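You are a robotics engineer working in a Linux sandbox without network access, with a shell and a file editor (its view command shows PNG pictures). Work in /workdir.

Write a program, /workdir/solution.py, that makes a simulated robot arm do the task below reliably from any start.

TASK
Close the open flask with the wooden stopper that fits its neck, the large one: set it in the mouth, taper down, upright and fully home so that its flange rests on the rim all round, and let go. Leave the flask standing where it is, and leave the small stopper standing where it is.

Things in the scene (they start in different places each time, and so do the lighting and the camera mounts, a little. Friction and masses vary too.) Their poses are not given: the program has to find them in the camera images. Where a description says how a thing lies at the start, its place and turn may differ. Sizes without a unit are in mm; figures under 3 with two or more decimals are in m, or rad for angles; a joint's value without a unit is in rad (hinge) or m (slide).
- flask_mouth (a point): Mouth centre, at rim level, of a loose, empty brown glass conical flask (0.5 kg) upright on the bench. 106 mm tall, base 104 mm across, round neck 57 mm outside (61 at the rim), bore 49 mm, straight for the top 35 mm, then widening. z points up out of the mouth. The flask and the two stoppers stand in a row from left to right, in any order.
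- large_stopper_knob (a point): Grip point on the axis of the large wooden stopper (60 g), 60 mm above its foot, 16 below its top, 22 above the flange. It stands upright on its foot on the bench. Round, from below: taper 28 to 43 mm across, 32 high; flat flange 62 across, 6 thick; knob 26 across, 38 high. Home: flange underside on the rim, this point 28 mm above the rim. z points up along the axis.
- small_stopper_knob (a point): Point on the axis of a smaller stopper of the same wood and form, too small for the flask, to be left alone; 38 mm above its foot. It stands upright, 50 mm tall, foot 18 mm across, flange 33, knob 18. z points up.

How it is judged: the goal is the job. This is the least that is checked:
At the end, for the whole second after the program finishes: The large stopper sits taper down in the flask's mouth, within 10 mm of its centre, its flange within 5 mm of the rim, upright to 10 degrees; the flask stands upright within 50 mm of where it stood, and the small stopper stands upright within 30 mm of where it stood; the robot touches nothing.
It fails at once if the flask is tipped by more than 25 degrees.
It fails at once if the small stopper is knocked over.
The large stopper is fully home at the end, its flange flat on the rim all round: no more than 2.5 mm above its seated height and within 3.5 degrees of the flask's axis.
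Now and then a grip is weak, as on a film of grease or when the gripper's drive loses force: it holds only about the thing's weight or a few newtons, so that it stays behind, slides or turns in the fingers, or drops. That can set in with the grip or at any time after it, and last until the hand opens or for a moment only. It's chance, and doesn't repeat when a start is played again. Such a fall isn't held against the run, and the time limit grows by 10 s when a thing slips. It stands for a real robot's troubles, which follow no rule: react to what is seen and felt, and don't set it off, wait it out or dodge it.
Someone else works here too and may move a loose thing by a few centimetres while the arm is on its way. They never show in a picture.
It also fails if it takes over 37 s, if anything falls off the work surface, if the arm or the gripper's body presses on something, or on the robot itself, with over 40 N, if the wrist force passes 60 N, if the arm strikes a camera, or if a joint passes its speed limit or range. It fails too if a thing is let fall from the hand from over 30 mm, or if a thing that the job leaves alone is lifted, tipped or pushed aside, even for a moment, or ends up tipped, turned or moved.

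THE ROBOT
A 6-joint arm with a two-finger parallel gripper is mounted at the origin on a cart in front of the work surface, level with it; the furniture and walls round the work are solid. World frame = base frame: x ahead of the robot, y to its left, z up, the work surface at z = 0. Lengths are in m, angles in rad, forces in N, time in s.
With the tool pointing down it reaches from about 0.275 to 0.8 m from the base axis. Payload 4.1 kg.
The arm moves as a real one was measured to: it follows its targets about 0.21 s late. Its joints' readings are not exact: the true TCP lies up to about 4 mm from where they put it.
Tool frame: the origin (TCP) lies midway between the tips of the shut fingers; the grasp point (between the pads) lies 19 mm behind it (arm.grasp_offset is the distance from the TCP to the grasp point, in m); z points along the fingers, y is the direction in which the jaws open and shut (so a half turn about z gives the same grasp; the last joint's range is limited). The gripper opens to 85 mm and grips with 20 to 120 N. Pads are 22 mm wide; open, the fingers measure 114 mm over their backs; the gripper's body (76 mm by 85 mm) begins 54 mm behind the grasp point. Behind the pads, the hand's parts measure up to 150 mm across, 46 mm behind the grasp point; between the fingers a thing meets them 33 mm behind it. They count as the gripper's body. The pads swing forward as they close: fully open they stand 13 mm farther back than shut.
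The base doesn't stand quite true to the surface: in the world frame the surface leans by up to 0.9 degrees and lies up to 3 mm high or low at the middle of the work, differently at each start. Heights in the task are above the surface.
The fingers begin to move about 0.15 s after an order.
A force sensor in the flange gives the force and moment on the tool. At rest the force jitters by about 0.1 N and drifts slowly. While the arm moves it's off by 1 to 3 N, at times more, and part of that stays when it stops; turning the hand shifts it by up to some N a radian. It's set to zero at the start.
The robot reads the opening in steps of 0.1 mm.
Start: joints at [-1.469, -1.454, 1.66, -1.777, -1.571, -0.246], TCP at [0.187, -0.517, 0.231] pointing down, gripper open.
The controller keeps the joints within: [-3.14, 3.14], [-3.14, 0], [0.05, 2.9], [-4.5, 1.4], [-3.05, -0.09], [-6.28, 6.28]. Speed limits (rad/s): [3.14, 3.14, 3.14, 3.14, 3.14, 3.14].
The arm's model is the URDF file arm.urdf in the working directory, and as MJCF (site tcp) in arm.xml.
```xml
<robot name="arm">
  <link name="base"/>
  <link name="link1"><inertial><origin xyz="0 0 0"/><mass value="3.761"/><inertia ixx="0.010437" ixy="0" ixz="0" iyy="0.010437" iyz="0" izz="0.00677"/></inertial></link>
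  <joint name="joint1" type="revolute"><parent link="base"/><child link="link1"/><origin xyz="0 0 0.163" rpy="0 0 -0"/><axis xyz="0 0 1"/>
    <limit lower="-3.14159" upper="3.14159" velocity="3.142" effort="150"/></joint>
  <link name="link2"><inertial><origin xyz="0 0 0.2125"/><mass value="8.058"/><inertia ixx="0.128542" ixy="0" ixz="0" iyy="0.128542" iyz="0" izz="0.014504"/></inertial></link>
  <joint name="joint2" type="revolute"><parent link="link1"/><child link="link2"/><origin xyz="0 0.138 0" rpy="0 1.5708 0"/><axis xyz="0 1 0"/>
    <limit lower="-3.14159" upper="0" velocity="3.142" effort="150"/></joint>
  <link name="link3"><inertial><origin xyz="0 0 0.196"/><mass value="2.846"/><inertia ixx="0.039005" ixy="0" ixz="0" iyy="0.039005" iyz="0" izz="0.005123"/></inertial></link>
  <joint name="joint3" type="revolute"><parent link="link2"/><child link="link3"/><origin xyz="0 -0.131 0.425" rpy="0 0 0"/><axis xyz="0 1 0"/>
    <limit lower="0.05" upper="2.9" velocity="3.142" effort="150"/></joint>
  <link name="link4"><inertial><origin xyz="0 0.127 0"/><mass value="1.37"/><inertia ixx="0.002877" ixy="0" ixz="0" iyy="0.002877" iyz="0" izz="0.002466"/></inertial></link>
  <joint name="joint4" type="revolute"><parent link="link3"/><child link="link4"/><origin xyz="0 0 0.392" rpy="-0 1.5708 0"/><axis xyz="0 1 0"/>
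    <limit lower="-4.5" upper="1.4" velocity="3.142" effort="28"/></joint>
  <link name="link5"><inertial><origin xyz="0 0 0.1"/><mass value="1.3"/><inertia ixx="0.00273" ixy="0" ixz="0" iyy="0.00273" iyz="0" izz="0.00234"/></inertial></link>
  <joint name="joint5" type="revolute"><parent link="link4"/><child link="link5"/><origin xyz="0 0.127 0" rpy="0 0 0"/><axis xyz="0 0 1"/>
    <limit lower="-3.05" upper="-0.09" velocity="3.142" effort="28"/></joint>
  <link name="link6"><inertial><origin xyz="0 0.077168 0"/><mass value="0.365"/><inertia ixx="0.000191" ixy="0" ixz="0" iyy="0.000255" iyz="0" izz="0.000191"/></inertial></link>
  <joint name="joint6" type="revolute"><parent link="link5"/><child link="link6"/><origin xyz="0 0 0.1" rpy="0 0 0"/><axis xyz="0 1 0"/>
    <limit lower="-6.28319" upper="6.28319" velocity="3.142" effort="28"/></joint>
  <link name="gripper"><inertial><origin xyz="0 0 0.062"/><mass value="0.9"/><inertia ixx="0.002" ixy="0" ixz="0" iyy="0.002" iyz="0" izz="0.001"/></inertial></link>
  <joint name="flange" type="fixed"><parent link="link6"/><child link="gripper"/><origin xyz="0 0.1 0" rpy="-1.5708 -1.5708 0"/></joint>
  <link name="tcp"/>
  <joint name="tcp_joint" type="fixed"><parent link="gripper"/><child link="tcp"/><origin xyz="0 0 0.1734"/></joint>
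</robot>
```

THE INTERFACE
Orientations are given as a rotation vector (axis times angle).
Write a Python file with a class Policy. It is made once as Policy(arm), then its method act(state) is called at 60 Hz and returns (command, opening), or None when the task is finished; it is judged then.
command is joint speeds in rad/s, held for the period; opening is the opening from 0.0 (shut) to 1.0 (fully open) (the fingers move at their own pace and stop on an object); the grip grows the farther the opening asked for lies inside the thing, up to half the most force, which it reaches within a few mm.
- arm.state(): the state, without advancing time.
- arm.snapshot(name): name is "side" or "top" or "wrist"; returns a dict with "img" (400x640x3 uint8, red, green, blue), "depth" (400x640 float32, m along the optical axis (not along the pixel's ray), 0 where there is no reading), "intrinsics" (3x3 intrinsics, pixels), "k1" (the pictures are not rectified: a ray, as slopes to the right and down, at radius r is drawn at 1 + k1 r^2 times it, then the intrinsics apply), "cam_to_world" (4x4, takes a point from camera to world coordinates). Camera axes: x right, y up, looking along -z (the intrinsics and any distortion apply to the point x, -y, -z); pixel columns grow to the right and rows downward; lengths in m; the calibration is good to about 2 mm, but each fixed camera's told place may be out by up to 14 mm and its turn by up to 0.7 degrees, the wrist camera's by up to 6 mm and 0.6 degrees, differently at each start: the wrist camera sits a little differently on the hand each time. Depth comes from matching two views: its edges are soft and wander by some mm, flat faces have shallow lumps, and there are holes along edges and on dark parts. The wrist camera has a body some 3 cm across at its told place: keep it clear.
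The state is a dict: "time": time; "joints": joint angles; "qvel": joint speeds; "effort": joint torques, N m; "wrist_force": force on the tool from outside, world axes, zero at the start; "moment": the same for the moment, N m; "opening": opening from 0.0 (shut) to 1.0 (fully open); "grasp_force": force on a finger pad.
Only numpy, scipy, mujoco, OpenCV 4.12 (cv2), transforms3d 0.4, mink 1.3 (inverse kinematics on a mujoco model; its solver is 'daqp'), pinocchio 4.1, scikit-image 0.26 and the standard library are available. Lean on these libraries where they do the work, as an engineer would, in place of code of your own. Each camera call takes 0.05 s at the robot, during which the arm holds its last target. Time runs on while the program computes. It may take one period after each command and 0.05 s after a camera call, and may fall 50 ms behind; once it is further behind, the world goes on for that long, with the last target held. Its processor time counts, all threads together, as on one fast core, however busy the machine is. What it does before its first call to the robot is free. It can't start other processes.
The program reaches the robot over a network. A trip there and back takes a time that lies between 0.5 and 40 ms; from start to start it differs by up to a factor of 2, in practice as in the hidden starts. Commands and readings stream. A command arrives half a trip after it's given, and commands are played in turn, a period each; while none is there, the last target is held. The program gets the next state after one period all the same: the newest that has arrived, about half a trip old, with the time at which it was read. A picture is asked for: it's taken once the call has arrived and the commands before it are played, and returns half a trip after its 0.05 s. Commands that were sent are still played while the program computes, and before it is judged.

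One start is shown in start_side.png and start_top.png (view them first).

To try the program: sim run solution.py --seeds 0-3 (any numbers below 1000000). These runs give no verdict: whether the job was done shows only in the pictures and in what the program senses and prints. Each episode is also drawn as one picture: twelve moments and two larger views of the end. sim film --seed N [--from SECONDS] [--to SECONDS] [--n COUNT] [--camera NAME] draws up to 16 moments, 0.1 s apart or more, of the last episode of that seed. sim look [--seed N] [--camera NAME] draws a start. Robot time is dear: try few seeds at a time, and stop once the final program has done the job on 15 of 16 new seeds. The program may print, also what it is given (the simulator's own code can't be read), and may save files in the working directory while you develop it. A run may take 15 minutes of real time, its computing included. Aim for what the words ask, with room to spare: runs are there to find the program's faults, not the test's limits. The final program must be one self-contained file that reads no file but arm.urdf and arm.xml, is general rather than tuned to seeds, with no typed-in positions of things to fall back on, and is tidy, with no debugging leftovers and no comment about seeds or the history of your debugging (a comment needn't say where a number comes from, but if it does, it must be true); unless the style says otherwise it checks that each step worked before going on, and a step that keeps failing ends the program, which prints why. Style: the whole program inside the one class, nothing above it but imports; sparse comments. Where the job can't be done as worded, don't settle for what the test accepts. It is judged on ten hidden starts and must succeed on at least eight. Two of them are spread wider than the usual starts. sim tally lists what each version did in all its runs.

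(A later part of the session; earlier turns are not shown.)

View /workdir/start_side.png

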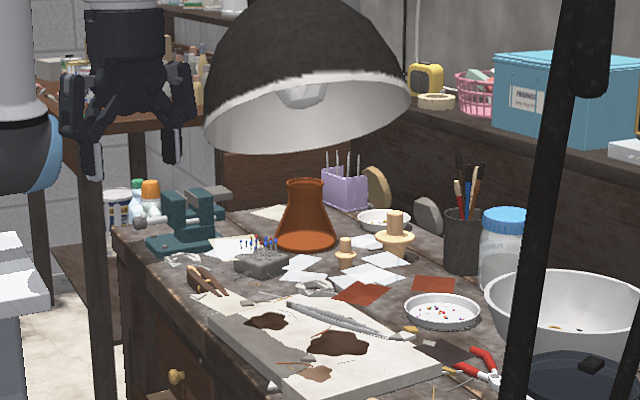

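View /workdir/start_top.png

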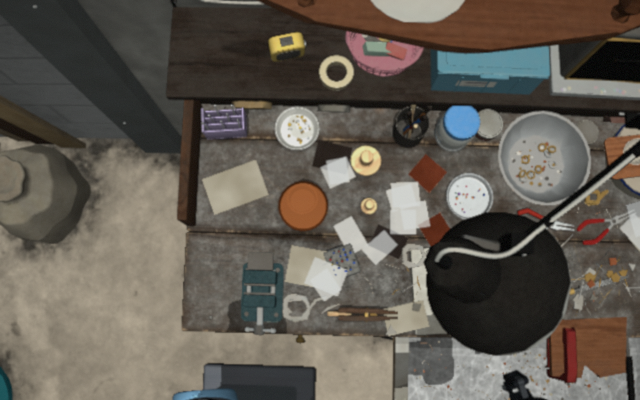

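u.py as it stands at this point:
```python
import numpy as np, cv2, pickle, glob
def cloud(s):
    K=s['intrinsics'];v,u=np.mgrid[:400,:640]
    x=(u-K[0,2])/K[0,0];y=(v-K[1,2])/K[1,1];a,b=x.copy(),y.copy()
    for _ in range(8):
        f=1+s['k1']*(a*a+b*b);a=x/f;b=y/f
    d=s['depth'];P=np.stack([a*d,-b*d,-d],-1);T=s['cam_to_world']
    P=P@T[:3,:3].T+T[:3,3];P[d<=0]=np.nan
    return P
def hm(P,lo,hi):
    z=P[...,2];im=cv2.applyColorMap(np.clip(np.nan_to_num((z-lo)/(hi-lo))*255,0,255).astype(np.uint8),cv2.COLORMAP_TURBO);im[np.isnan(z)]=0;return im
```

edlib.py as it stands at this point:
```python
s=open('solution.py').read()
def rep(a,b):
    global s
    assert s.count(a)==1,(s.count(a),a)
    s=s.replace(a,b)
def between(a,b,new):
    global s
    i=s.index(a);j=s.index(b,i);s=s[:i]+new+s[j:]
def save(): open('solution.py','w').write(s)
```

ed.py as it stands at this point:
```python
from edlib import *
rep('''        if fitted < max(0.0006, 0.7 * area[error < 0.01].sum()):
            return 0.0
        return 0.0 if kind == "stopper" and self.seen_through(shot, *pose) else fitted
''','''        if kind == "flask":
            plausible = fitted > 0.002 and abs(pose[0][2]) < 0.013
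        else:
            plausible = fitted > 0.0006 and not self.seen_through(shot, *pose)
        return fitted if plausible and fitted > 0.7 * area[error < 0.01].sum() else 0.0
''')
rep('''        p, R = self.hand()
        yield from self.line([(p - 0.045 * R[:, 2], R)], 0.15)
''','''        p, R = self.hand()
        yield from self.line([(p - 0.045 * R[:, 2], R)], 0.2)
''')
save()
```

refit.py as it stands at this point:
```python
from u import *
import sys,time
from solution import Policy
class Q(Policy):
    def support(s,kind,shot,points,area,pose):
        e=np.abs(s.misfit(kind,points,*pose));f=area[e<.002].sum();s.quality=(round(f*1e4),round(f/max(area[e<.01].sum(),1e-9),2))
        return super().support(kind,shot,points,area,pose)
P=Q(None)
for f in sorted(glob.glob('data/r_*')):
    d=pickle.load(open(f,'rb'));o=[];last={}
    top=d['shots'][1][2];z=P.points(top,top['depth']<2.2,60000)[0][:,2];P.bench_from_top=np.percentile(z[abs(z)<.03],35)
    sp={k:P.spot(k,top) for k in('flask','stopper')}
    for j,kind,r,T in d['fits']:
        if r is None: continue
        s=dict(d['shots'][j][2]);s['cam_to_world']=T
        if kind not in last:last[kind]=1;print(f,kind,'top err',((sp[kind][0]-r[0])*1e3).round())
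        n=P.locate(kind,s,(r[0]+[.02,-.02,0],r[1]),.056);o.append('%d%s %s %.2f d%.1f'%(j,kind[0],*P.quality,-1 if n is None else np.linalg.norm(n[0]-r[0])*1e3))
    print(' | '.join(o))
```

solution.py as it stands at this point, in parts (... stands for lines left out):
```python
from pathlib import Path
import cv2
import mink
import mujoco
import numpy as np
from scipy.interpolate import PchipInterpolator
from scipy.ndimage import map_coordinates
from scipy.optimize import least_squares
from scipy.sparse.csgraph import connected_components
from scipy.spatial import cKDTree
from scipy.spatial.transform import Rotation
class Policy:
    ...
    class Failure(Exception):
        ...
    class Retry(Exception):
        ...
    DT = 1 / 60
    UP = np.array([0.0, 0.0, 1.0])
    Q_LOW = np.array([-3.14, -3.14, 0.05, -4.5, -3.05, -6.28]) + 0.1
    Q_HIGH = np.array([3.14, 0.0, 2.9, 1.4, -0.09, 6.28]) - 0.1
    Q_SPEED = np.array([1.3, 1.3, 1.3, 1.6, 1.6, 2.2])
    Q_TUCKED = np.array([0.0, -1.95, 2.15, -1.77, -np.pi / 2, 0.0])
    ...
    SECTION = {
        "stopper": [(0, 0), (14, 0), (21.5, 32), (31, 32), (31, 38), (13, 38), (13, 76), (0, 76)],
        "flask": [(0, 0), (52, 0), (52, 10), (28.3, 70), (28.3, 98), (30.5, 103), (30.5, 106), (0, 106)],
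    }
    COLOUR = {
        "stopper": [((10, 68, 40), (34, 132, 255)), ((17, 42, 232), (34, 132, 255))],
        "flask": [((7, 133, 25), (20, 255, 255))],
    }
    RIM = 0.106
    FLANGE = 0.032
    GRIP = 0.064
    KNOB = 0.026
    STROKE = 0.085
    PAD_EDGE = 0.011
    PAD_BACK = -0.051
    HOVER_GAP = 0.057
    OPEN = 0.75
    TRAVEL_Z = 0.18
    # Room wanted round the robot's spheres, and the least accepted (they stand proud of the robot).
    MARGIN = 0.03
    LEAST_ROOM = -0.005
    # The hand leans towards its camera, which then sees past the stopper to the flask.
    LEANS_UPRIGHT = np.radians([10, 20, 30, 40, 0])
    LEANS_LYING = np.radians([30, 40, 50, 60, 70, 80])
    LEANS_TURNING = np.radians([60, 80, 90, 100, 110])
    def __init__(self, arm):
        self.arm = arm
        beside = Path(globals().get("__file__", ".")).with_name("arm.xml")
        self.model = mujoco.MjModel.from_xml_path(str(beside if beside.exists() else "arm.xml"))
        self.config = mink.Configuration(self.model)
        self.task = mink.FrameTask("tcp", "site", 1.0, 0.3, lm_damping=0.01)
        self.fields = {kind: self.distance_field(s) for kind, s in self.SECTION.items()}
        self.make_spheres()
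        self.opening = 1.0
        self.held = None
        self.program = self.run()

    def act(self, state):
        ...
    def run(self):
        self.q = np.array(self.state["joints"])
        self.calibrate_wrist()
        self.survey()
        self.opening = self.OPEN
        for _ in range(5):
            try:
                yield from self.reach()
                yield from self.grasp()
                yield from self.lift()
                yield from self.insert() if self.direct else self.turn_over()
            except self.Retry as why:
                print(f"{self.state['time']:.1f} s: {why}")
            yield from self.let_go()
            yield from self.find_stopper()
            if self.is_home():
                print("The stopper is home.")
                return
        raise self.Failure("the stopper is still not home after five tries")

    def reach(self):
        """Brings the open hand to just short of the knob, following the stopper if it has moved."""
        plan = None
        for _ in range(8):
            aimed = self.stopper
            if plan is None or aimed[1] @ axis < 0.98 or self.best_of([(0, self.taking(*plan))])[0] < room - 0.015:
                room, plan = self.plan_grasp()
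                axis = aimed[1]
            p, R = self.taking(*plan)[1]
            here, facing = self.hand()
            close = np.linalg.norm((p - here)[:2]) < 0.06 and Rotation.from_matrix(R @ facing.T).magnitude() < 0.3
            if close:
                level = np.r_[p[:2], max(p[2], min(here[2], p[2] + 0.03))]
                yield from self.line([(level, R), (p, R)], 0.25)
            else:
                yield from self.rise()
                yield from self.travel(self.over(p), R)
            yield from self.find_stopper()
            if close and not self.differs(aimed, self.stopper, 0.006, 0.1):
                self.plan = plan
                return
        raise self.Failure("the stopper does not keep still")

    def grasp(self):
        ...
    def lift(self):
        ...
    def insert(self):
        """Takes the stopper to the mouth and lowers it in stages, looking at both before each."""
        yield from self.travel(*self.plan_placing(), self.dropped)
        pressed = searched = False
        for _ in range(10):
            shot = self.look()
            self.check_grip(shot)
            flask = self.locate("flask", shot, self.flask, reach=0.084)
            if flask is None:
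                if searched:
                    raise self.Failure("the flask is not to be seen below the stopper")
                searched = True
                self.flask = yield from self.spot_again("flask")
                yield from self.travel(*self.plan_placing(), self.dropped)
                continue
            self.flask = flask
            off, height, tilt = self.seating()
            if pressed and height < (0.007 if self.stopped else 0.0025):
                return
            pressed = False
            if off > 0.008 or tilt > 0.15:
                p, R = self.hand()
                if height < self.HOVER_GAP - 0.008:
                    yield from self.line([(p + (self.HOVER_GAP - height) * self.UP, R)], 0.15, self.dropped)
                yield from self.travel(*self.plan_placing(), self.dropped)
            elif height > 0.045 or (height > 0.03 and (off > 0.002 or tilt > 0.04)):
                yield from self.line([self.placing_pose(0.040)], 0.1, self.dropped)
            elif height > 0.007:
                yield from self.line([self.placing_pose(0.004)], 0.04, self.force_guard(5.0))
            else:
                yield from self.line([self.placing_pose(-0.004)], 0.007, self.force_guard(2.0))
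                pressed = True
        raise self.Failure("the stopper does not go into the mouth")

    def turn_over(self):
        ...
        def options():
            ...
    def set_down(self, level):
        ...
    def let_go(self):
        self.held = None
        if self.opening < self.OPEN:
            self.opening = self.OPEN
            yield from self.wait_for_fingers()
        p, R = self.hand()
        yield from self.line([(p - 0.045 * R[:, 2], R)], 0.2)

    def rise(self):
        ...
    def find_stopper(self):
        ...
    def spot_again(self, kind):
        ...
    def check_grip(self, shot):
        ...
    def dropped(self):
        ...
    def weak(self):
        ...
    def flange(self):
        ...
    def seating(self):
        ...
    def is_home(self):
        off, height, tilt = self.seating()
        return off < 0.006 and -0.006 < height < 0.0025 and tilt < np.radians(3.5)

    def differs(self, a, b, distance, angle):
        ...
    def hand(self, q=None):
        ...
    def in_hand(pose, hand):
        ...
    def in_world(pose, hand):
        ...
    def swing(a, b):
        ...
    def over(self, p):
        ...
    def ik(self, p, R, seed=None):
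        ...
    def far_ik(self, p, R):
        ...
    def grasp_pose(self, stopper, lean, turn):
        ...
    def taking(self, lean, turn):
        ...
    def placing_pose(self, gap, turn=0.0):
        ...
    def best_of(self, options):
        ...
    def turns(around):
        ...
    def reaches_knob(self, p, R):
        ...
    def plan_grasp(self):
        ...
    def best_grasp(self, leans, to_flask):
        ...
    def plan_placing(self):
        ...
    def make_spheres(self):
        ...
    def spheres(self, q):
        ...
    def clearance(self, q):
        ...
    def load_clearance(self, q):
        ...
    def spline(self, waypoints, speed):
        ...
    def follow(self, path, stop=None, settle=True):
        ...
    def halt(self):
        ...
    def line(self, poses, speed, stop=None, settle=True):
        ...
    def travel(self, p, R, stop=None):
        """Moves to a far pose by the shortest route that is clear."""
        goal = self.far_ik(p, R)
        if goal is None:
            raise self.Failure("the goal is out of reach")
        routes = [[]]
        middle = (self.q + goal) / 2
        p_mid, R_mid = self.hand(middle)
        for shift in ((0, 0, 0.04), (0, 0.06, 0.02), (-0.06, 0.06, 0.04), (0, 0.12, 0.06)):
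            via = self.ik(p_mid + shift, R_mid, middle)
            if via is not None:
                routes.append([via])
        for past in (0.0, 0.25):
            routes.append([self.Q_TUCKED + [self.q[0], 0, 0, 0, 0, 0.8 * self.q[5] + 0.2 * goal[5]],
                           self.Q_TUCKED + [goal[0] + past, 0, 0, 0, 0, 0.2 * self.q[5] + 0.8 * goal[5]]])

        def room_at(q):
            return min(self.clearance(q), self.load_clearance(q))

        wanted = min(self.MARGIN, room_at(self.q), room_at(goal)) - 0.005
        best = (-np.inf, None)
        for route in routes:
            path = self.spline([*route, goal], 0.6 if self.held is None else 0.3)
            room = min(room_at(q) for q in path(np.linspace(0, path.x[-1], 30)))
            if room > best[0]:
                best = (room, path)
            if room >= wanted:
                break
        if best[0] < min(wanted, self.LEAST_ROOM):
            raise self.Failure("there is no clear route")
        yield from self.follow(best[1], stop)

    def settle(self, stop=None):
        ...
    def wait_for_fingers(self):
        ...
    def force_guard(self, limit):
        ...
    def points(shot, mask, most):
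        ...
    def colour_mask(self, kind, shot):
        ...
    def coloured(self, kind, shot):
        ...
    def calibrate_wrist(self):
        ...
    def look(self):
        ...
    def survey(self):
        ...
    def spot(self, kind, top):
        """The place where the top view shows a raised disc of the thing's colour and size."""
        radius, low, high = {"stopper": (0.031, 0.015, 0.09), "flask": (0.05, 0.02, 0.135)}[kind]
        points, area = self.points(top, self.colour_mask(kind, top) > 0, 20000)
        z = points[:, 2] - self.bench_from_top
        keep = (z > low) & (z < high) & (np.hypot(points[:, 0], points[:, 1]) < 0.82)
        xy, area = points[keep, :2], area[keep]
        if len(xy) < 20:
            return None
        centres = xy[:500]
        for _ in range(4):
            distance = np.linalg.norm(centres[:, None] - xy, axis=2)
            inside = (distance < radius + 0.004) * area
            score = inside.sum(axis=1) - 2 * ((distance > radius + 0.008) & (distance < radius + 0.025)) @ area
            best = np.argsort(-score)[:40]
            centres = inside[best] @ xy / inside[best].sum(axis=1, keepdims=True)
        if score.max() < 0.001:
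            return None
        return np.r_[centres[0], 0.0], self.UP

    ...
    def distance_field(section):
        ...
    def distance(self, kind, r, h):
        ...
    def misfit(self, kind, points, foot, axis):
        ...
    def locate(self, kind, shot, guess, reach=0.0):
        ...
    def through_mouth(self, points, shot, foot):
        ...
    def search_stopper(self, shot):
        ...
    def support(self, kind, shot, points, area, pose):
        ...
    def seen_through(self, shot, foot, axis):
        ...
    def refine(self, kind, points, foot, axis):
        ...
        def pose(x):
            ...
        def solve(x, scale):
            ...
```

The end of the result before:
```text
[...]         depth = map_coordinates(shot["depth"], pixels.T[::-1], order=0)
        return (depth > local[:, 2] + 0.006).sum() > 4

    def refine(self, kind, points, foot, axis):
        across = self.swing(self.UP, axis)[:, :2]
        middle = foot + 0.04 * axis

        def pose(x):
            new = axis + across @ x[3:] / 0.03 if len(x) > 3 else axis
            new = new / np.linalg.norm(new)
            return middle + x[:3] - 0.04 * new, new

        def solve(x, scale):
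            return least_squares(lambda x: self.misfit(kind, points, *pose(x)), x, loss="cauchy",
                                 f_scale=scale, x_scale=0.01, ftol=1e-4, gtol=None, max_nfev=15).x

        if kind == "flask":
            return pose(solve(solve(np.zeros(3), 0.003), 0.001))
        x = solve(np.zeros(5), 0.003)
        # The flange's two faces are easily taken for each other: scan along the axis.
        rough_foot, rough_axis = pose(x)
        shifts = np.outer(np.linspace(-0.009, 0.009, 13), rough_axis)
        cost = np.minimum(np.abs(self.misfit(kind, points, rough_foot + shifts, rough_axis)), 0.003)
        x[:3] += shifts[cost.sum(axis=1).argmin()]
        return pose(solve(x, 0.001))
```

```bash
cd /workdir; cat > sp.py <<'E'
from u import *
from solution import Policy
P=Policy(None);seen=set()
for f in sorted(glob.glob('data/r_*')):
    d=pickle.load(open(f,'rb'));top=d['shots'][1][2];k=round(top['cam_to_world'][0,3],4)
    if k in seen:continue
    seen.add(k);z=P.points(top,top['depth']<2.2,60000)[0][:,2];b=np.percentile(z[abs(z)<.03],35);o=[]
    for kind,(radius,low,high) in {"stopper": (0.031, 0.015, 0.09), "flask": (0.05, 0.02, 0.135)}.items():
        p,a=P.points(top,P.colour_mask(kind,top)>0,20000);z=p[:,2]-b;keep=(z>low)&(z<high)&(np.hypot(p[:,0],p[:,1])<.82);xy,a=p[keep,:2],a[keep]
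        c=xy[:1500];D=np.linalg.norm(c[:,None]-xy,axis=2)
        for w in (2,1):
            s=(D<radius+.004)@a-w*((D>radius+.008)&(D<radius+.025))@a;i=s.argmax();far=np.linalg.norm(c-c[i],axis=1)>.06;j=np.where(far,s,-9).argmax()
            o.append('%s w%d %.0f/%.0f@%s'%(kind[0],w,s[i]*1e4,s[j]*1e4,c[j].round(2)))
        o.append(str(len(xy)))
    print(*o)
E
python3 sp.py
```

```text
s w2 28/7@[0.73 0.08] s w1 28/9@[0.73 0.08] 2417 f w2 44/12@[ 0.54 -0.41] f w1 44/12@[ 0.54 -0.41] 1565
s w2 29/7@[ 0.57 -0.14] s w1 29/7@[ 0.57 -0.14] 2265 f w2 46/13@[ 0.51 -0.42] f w1 46/13@[ 0.51 -0.42] 1783
s w2 25/9@[ 0.34 -0.25] s w1 25/11@[ 0.34 -0.25] 2073 f w2 47/19@[ 0.28 -0.71] f w1 47/22@[ 0.28 -0.71] 2338
s w2 29/8@[ 0.36 -0.26] s w1 29/10@[ 0.36 -0.25] 1762 f w2 37/11@[ 0.54 -0.4 ] f w1 39/11@[ 0.54 -0.4 ] 1539
s w2 27/7@[ 0.33 -0.24] s w1 27/10@[ 0.33 -0.24] 2825 f w2 43/9@[ 0.51 -0.41] f w1 43/9@[ 0.27 -0.74] 1869
s w2 29/8@[ 0.61 -0.23] s w1 29/8@[ 0.61 -0.23] 1705 f w2 53/11@[ 0.51 -0.4 ] f w1 53/11@[ 0.51 -0.4 ] 1831
s w2 27/8@[ 0.25 -0.75] s w1 27/9@[0.55 0.07] 2951 f w2 44/28@[ 0.29 -0.72] f w1 44/30@[ 0.3  -0.72] 2100
s w2 28/13@[ 0.27 -0.75] s w1 28/17@[ 0.27 -0.75] 2837 f w2 29/10@[ 0.52 -0.4 ] f w1 32/12@[ 0.58 -0.32] 1506
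s w2 27/6@[ 0.64 -0.06] s w1 27/7@[ 0.36 -0.25] 2085 f w2 44/24@[ 0.3 -0.7] f w1 44/30@[ 0.3  -0.71] 2707
s w2 28/9@[ 0.63 -0.09] s w1 28/9@[ 0.34 -0.25] 2497 f w2 46/9@[ 0.52 -0.41] f w1 46/9@[ 0.52 -0.41] 1504
s w2 30/9@[ 0.74 -0.03] s w1 30/9@[ 0.33 -0.25] 2200 f w2 46/26@[ 0.27 -0.72] f w1 47/28@[ 0.27 -0.72] 2365
s w2 25/6@[ 0.57 -0.01] s w1 25/6@[ 0.57 -0.01] 1474 f w2 45/9@[ 0.52 -0.41] f w1 45/9@[ 0.52 -0.41] 1616
s w2 28/7@[0.63 0.  ] s w1 28/8@[0.57 0.09] 2877 f w2 50/11@[ 0.54 -0.4 ] f w1 50/11@[ 0.54 -0.4 ] 1659
s w2 30/7@[ 0.76 -0.02] s w1 30/9@[0.55 0.09] 2879 f w2 44/14@[ 0.29 -0.67] f w1 44/16@[ 0.29 -0.67] 1954
s w2 29/9@[ 0.61 -0.09] s w1 29/9@[ 0.61 -0.09] 2452 f w2 44/41@[ 0.28 -0.72] f w1 44/44@[ 0.28 -0.72] 2802
s w2 28/7@[0.55 0.09] s w1 28/9@[0.55 0.09] 2230 f w2 48/12@[ 0.51 -0.4 ] f w1 48/12@[ 0.51 -0.4 ] 1727
```

```bash
cd /workdir; cat > ed.py <<'E'
from edlib import *
rep('''        keep = (z > low) & (z < high) & (np.hypot(points[:, 0], points[:, 1]) < 0.82)
''','''        ahead = (np.abs(points[:, 1]) < 1.2 * points[:, 0]) & (np.hypot(points[:, 0], points[:, 1]) < 0.85)
        keep = (z > low) & (z < high) & ahead
''')
rep("inside.sum(axis=1) - 2 * ((","inside.sum(axis=1) - ((")
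rep('''        plan = None
        for _ in range(8):
            aimed = self.stopper
            if plan is None or aimed[1] @ axis < 0.98 or self.best_of([(0, self.taking(*plan))])[0] < room - 0.015:
                room, plan = self.plan_grasp()
                axis = aimed[1]
''','''        (room, plan), axis = self.plan_grasp(), self.stopper[1]
        for _ in range(8):
            aimed = self.stopper
            if aimed[1] @ axis < 0.98 or self.best_of([(plan, self.taking(*plan))])[0] < room - 0.015:
                (room, plan), axis = self.plan_grasp(), aimed[1]
''')
rep('''                print("The stopper is home.")
''','''                off, height, tilt = self.seating()
                print(f"The stopper is home: {1e3 * off:.1f} mm off centre, {1e3 * height:+.1f} mm in height, "
                      f"{np.degrees(tilt):.1f} degrees from upright.")
''')
rep('''        self.held = None
        self.program''','''        self.held = None
        self.stopped = False
        self.program''')
rep('''    RIM = 0.106
''','''    # Heights over a thing's foot, then sizes of the knob and the hand, in m.
    RIM = 0.106
''')
rep("    HOVER_GAP = 0.057","\n    HOVER_GAP = 0.057")
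rep("Moves to a far pose by the shortest route that is clear.","Moves to a far pose by the first route that is clear, else the clearest.")
rep("# Room wanted round the robot's spheres, and the least accepted (they stand proud of the robot).","# Room wanted round the spheres that cover the robot, and the least accepted.")
save()
E
python3 ed.py; python3 refit.py | grep 'top err' | awk '{$1="";print}' | sort -u | tr '\n' ';'; echo; sim run solution.py --seeds 100-115 | grep -v drawn
```

```text
 flask top err [ -5. -10. -0.]; flask top err [ -8. -13. 5.]; flask top err [-11. -15. -1.]; flask top err [-12. 6. 1.]; flask top err [-12. 7. 0.]; flask top err [-16. 32. 1.]; flask top err [-16. 32. 2.]; flask top err [-17. 10. -2.]; flask top err [-17. 11. -5.]; flask top err [-2. -0. 3.]; flask top err [-2. -4. -5.]; flask top err [-22. -1. 6.]; flask top err [-24. 11. 1.]; flask top err [-4. 4. 1.]; flask top err [-6. -3. 2.]; flask top err [-6. -4. 2.]; flask top err [-6. 8. -0.]; flask top err [-6. 8. 0.]; flask top err [-9. 16. 4.]; flask top err [7. 4. 1.]; flask top err [9. 2. 1.]; stopper top err [ -7. -22. 2.]; stopper top err [ 1. 11. -1.]; stopper top err [ 1. 12. -1.]; stopper top err [ 1. 13. 3.]; stopper top err [ 14. -33. 5.]; stopper top err [ 2. -5. -1.]; stopper top err [ 3. 6. -0.]; stopper top err [ 3. 7. -0.]; stopper top err [ 8. -1. 3.]; stopper top err [-0. -4. 3.]; stopper top err [-1. -3. 3.]; stopper top err [-1. -4. 4.]; stopper top err [-10. 19. 3.]; stopper top err [-14. 6. -0.]; stopper top err [-17. -2. 5.]; stopper top err [-26. -6. -1.]; stopper top err [-6. 7. 1.]; stopper top err [-8. 6. 1.]; stopper top err [-8. 7. 1.]; stopper top err [12. -1. -3.]; stopper top err [32. 34. 3.]; stopper top err [34. 16. 3.]; stopper top err [4. 1. 2.];
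seed 100: ran (17.76 s, 0.14 s of it while the program computed)
  peaks (forces smoothed over 0.04 s; joint_speed as a share of its limit): {'wrist_N': 7.41, 'joint_speed': 0.75}
  printed:
    The stopper is home: 0.3 mm off centre, -0.8 mm in height, 0.7 degrees from upright.
seed 101: ran (21.17 s, 0.11 s of it while the program computed)
  peaks (forces smoothed over 0.04 s; joint_speed as a share of its limit): {'wrist_N': 6.25, 'joint_speed': 0.77}
  printed:
    7.1 s: the grip gave way as the stopper was lifted
    The stopper is home: 0.2 mm off centre, +0.4 mm in height, 0.5 degrees from upright.
seed 102: ran (18.52 s, 0.18 s of it while the program computed)
  peaks (forces smoothed over 0.04 s; joint_speed as a share of its limit): {'wrist_N': 5.09, 'joint_speed': 0.62}; upsets: ['large_stopper was moved 26 mm at 2.4 s']
  printed:
    The stopper is home: 0.4 mm off centre, -1.1 mm in height, 0.7 degrees from upright.
seed 103: ran (17.15 s, 0.11 s of it while the program computed)
  peaks (forces smoothed over 0.04 s; joint_speed as a share of its limit): {'wrist_N': 6.57, 'joint_speed': 0.58}; upsets: ['large_stopper was moved 18 mm at 2.6 s']
  printed:
    The stopper is home: 0.1 mm off centre, -0.4 mm in height, 0.1 degrees from upright.
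seed 104: ran (16.62 s, 0.15 s of it while the program computed)
  peaks (forces smoothed over 0.04 s; joint_speed as a share of its limit): {'wrist_N': 5.04, 'joint_speed': 0.57}
  printed:
    The stopper is home: 0.2 mm off centre, -1.7 mm in height, 1.0 degrees from upright.
seed 105: ran (18.17 s, 0.13 s of it while the program computed)
  peaks (forces smoothed over 0.04 s; joint_speed as a share of its limit): {'wrist_N': 7.57, 'joint_speed': 0.63}; upsets: ['large_stopper was moved 29 mm at 2.6 s']
  printed:
    The stopper is home: 0.4 mm off centre, -1.3 mm in height, 0.8 degrees from upright.
seed 106: ran (17.11 s, 0.13 s of it while the program computed)
  peaks (forces smoothed over 0.04 s; joint_speed as a share of its limit): {'wrist_N': 6.49, 'joint_speed': 0.74}
  printed:
    The stopper is home: 0.2 mm off centre, -0.6 mm in height, 0.6 degrees from upright.
seed 107: ran (16.32 s, 0.1 s of it while the program computed)
  peaks (forces smoothed over 0.04 s; joint_speed as a share of its limit): {'wrist_N': 7.14, 'joint_speed': 0.74}
  printed:
    The stopper is home: 0.2 mm off centre, -0.6 mm in height, 1.1 degrees from upright.
seed 108: ran (16.46 s, 0.1 s of it while the program computed)
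  peaks (forces smoothed over 0.04 s; joint_speed as a share of its limit): {'wrist_N': 6.47, 'joint_speed': 0.74}; upsets: ['large_stopper was moved 27 mm at 2.0 s']
  printed:
    The stopper is home: 0.5 mm off centre, -1.1 mm in height, 0.9 degrees from upright.
seed 109: ran (17.61 s, 0.09 s of it while the program computed)
  peaks (forces smoothed over 0.04 s; joint_speed as a share of its limit): {'wrist_N': 5.99, 'joint_speed': 0.71}
  printed:
    The stopper is home: 0.2 mm off centre, +0.4 mm in height, 0.3 degrees from upright.
seed 110: ran (16.67 s, 0.1 s of it while the program computed)
  peaks (forces smoothed over 0.04 s; joint_speed as a share of its limit): {'wrist_N': 6.7, 'joint_speed': 0.75}
  printed:
    The stopper is home: 0.3 mm off centre, -0.9 mm in height, 0.9 degrees from upright.
seed 111: ran (16.69 s, 0.15 s of it while the program computed)
  peaks (forces smoothed over 0.04 s; joint_speed as a share of its limit): {'wrist_N': 9.09, 'joint_speed': 0.75}
  printed:
    The stopper is home: 0.3 mm off centre, -0.2 mm in height, 0.5 degrees from upright.
seed 112: ran (17.07 s, 0.11 s of it while the program computed)
  peaks (forces smoothed over 0.04 s; joint_speed as a share of its limit): {'wrist_N': 5.53, 'joint_speed': 0.61}
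  printed:
    The stopper is home: 0.2 mm off centre, +0.2 mm in height, 0.5 degrees from upright.
seed 113: ran (16.69 s, 0.17 s of it while the program computed)
  peaks (forces smoothed over 0.04 s; joint_speed as a share of its limit): {'wrist_N': 4.96, 'joint_speed': 0.75}
  printed:
    The stopper is home: 0.3 mm off centre, -0.9 mm in height, 0.8 degrees from upright.
seed 114: ran (16.41 s, 0.12 s of it while the program computed)
  peaks (forces smoothed over 0.04 s; joint_speed as a share of its limit): {'wrist_N': 6.08, 'joint_speed': 0.64}
  printed:
    The stopper is home: 0.2 mm off centre, +0.2 mm in height, 0.3 degrees from upright.
seed 115: ran (16.47 s, 0.12 s of it while the program computed)
  peaks (forces smoothed over 0.04 s; joint_speed as a share of its limit): {'wrist_N': 6.41, 'joint_speed': 0.73}
  printed:
    The stopper is home: 0.4 mm off centre, -1.1 mm in height, 1.0 degrees from upright.
16 run
```

```bash
cd /workdir; python3 -c "
import cv2,glob,numpy as np
I=[cv2.imread(glob.glob('pics/film_*_%d.png'%s)[0]) for s in range(100,116)]
I=[np.hstack([cv2.resize(i[675:,:600],(300,225)),cv2.resize(i[780:1020,740:1060],(300,225))]) for i in I]
I+=[I[0]*0]*2
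cv2.imwrite('pics/ends.png',np.vstack([np.hstack(I[k:k+3]) for k in range(0,18,3)]))"; ls pics/film_*_101.png; cp pics/film_*_101.png pics/f101.png; sim tally
```

View /workdir/pics/ends.png

View /workdir/pics/f101.png

```text
pics/film_46_101.png
version 1, probe.py: 4 runs, on seeds 0-3; peak wrist force 0 N, highest fall 0 mm, largest shift of a thing to be left alone 0 mm
version 2, dev.py: 1 runs, on seeds 0; peak wrist force 8 N, highest fall 0 mm, largest shift of a thing to be left alone 0 mm
version 3, dev.py: 6 runs, on seeds 1-6; peak wrist force 6 N, highest fall 0 mm, largest shift of a thing to be left alone 0 mm
version 4, dev.py: 8 runs, on seeds 7-14; peak wrist force 17 N, highest fall 0 mm, largest shift of a thing to be left alone 0 mm
version 5, dev.py: 2 runs, on seeds 4-5; peak wrist force 6 N, highest fall 103 mm, largest shift of a thing to be left alone 2 mm
version 6, dev.py: 3 runs, on seeds 1,7,14; peak wrist force 5 N, highest fall 0 mm, largest shift of a thing to be left alone 0 mm
version 7, dev.py: 4 runs, on seeds 5,10,12,15; peak wrist force 16 N, highest fall 99 mm, largest shift of a thing to be left alone 6 mm
version 8, dev.py: 1 runs, on seeds 16; peak wrist force 6 N, highest fall 0 mm, largest shift of a thing to be left alone 0 mm
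version 9, dev.py: 1 runs, on seeds 17; peak wrist force 3 N, highest fall 0 mm, largest shift of a thing to be left alone 0 mm
version 10, solution.py as it stands: 16 runs, on seeds 100-115; peak wrist force 9 N, highest fall 0 mm, largest shift of a thing to be left alone 0 mm
```

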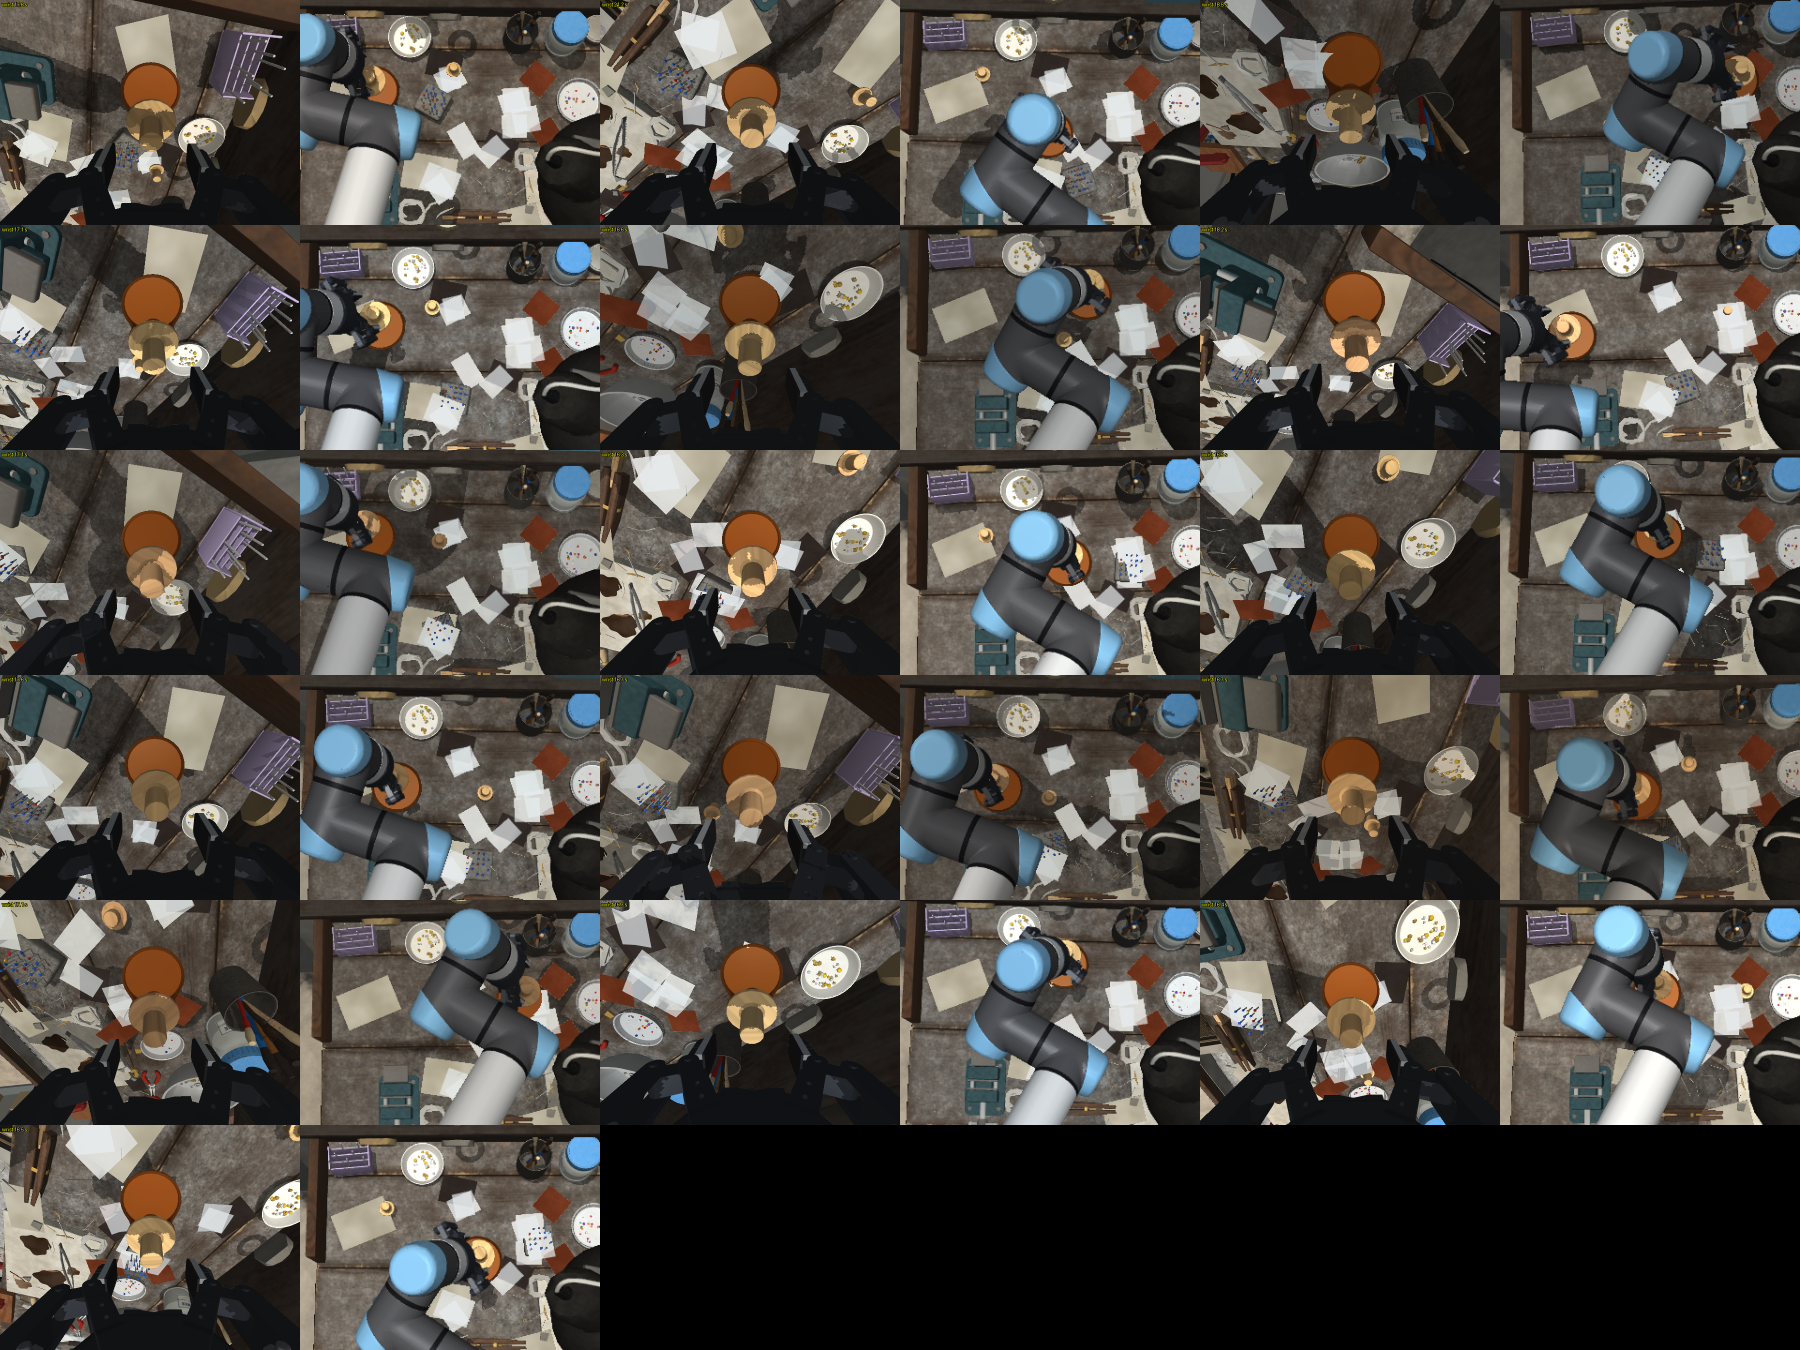

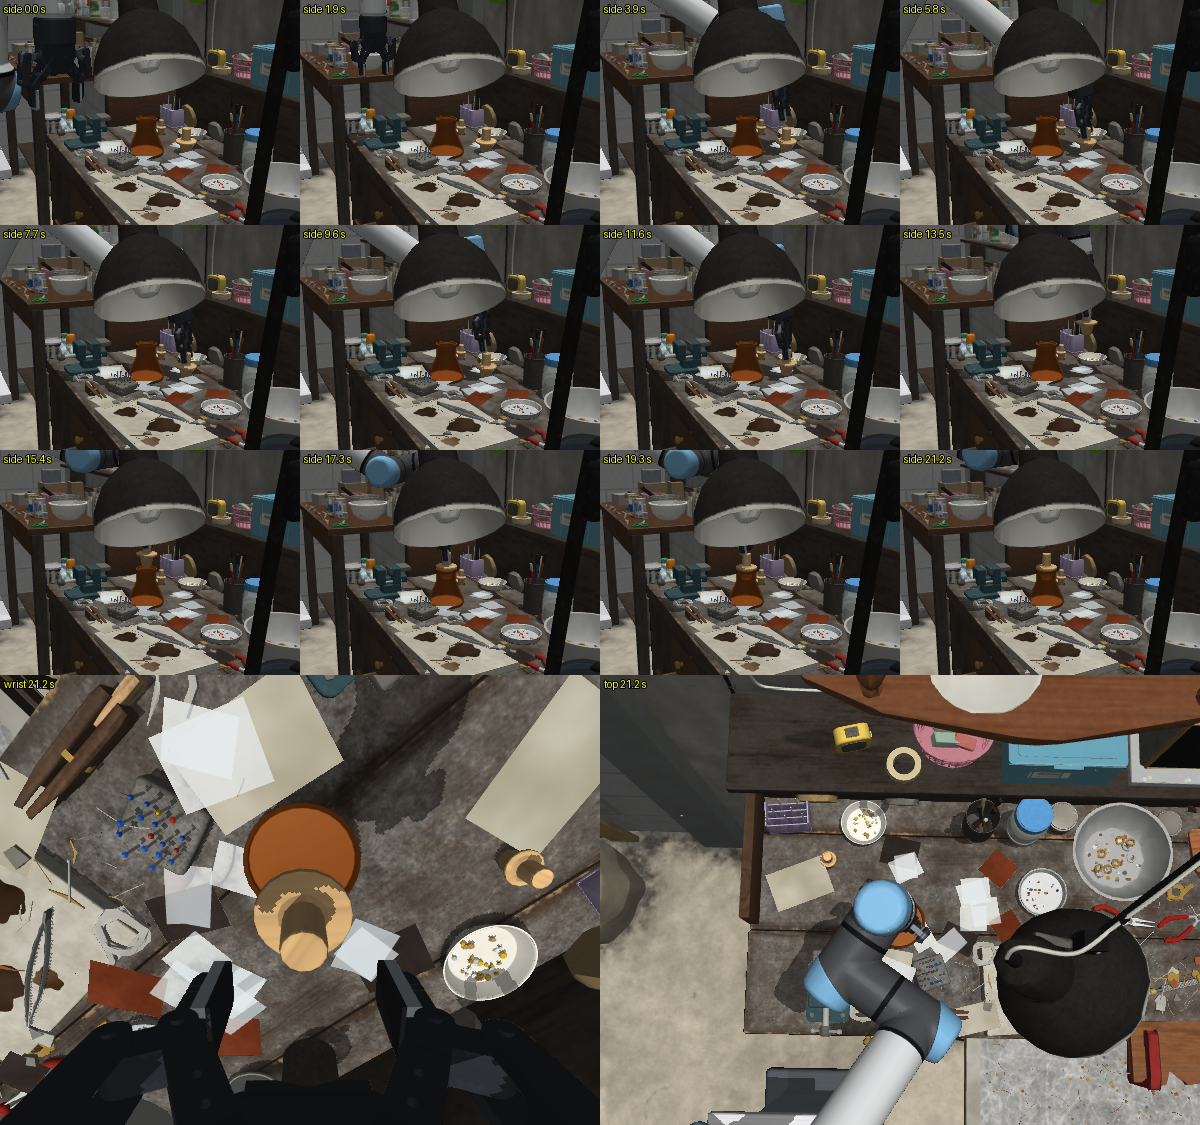

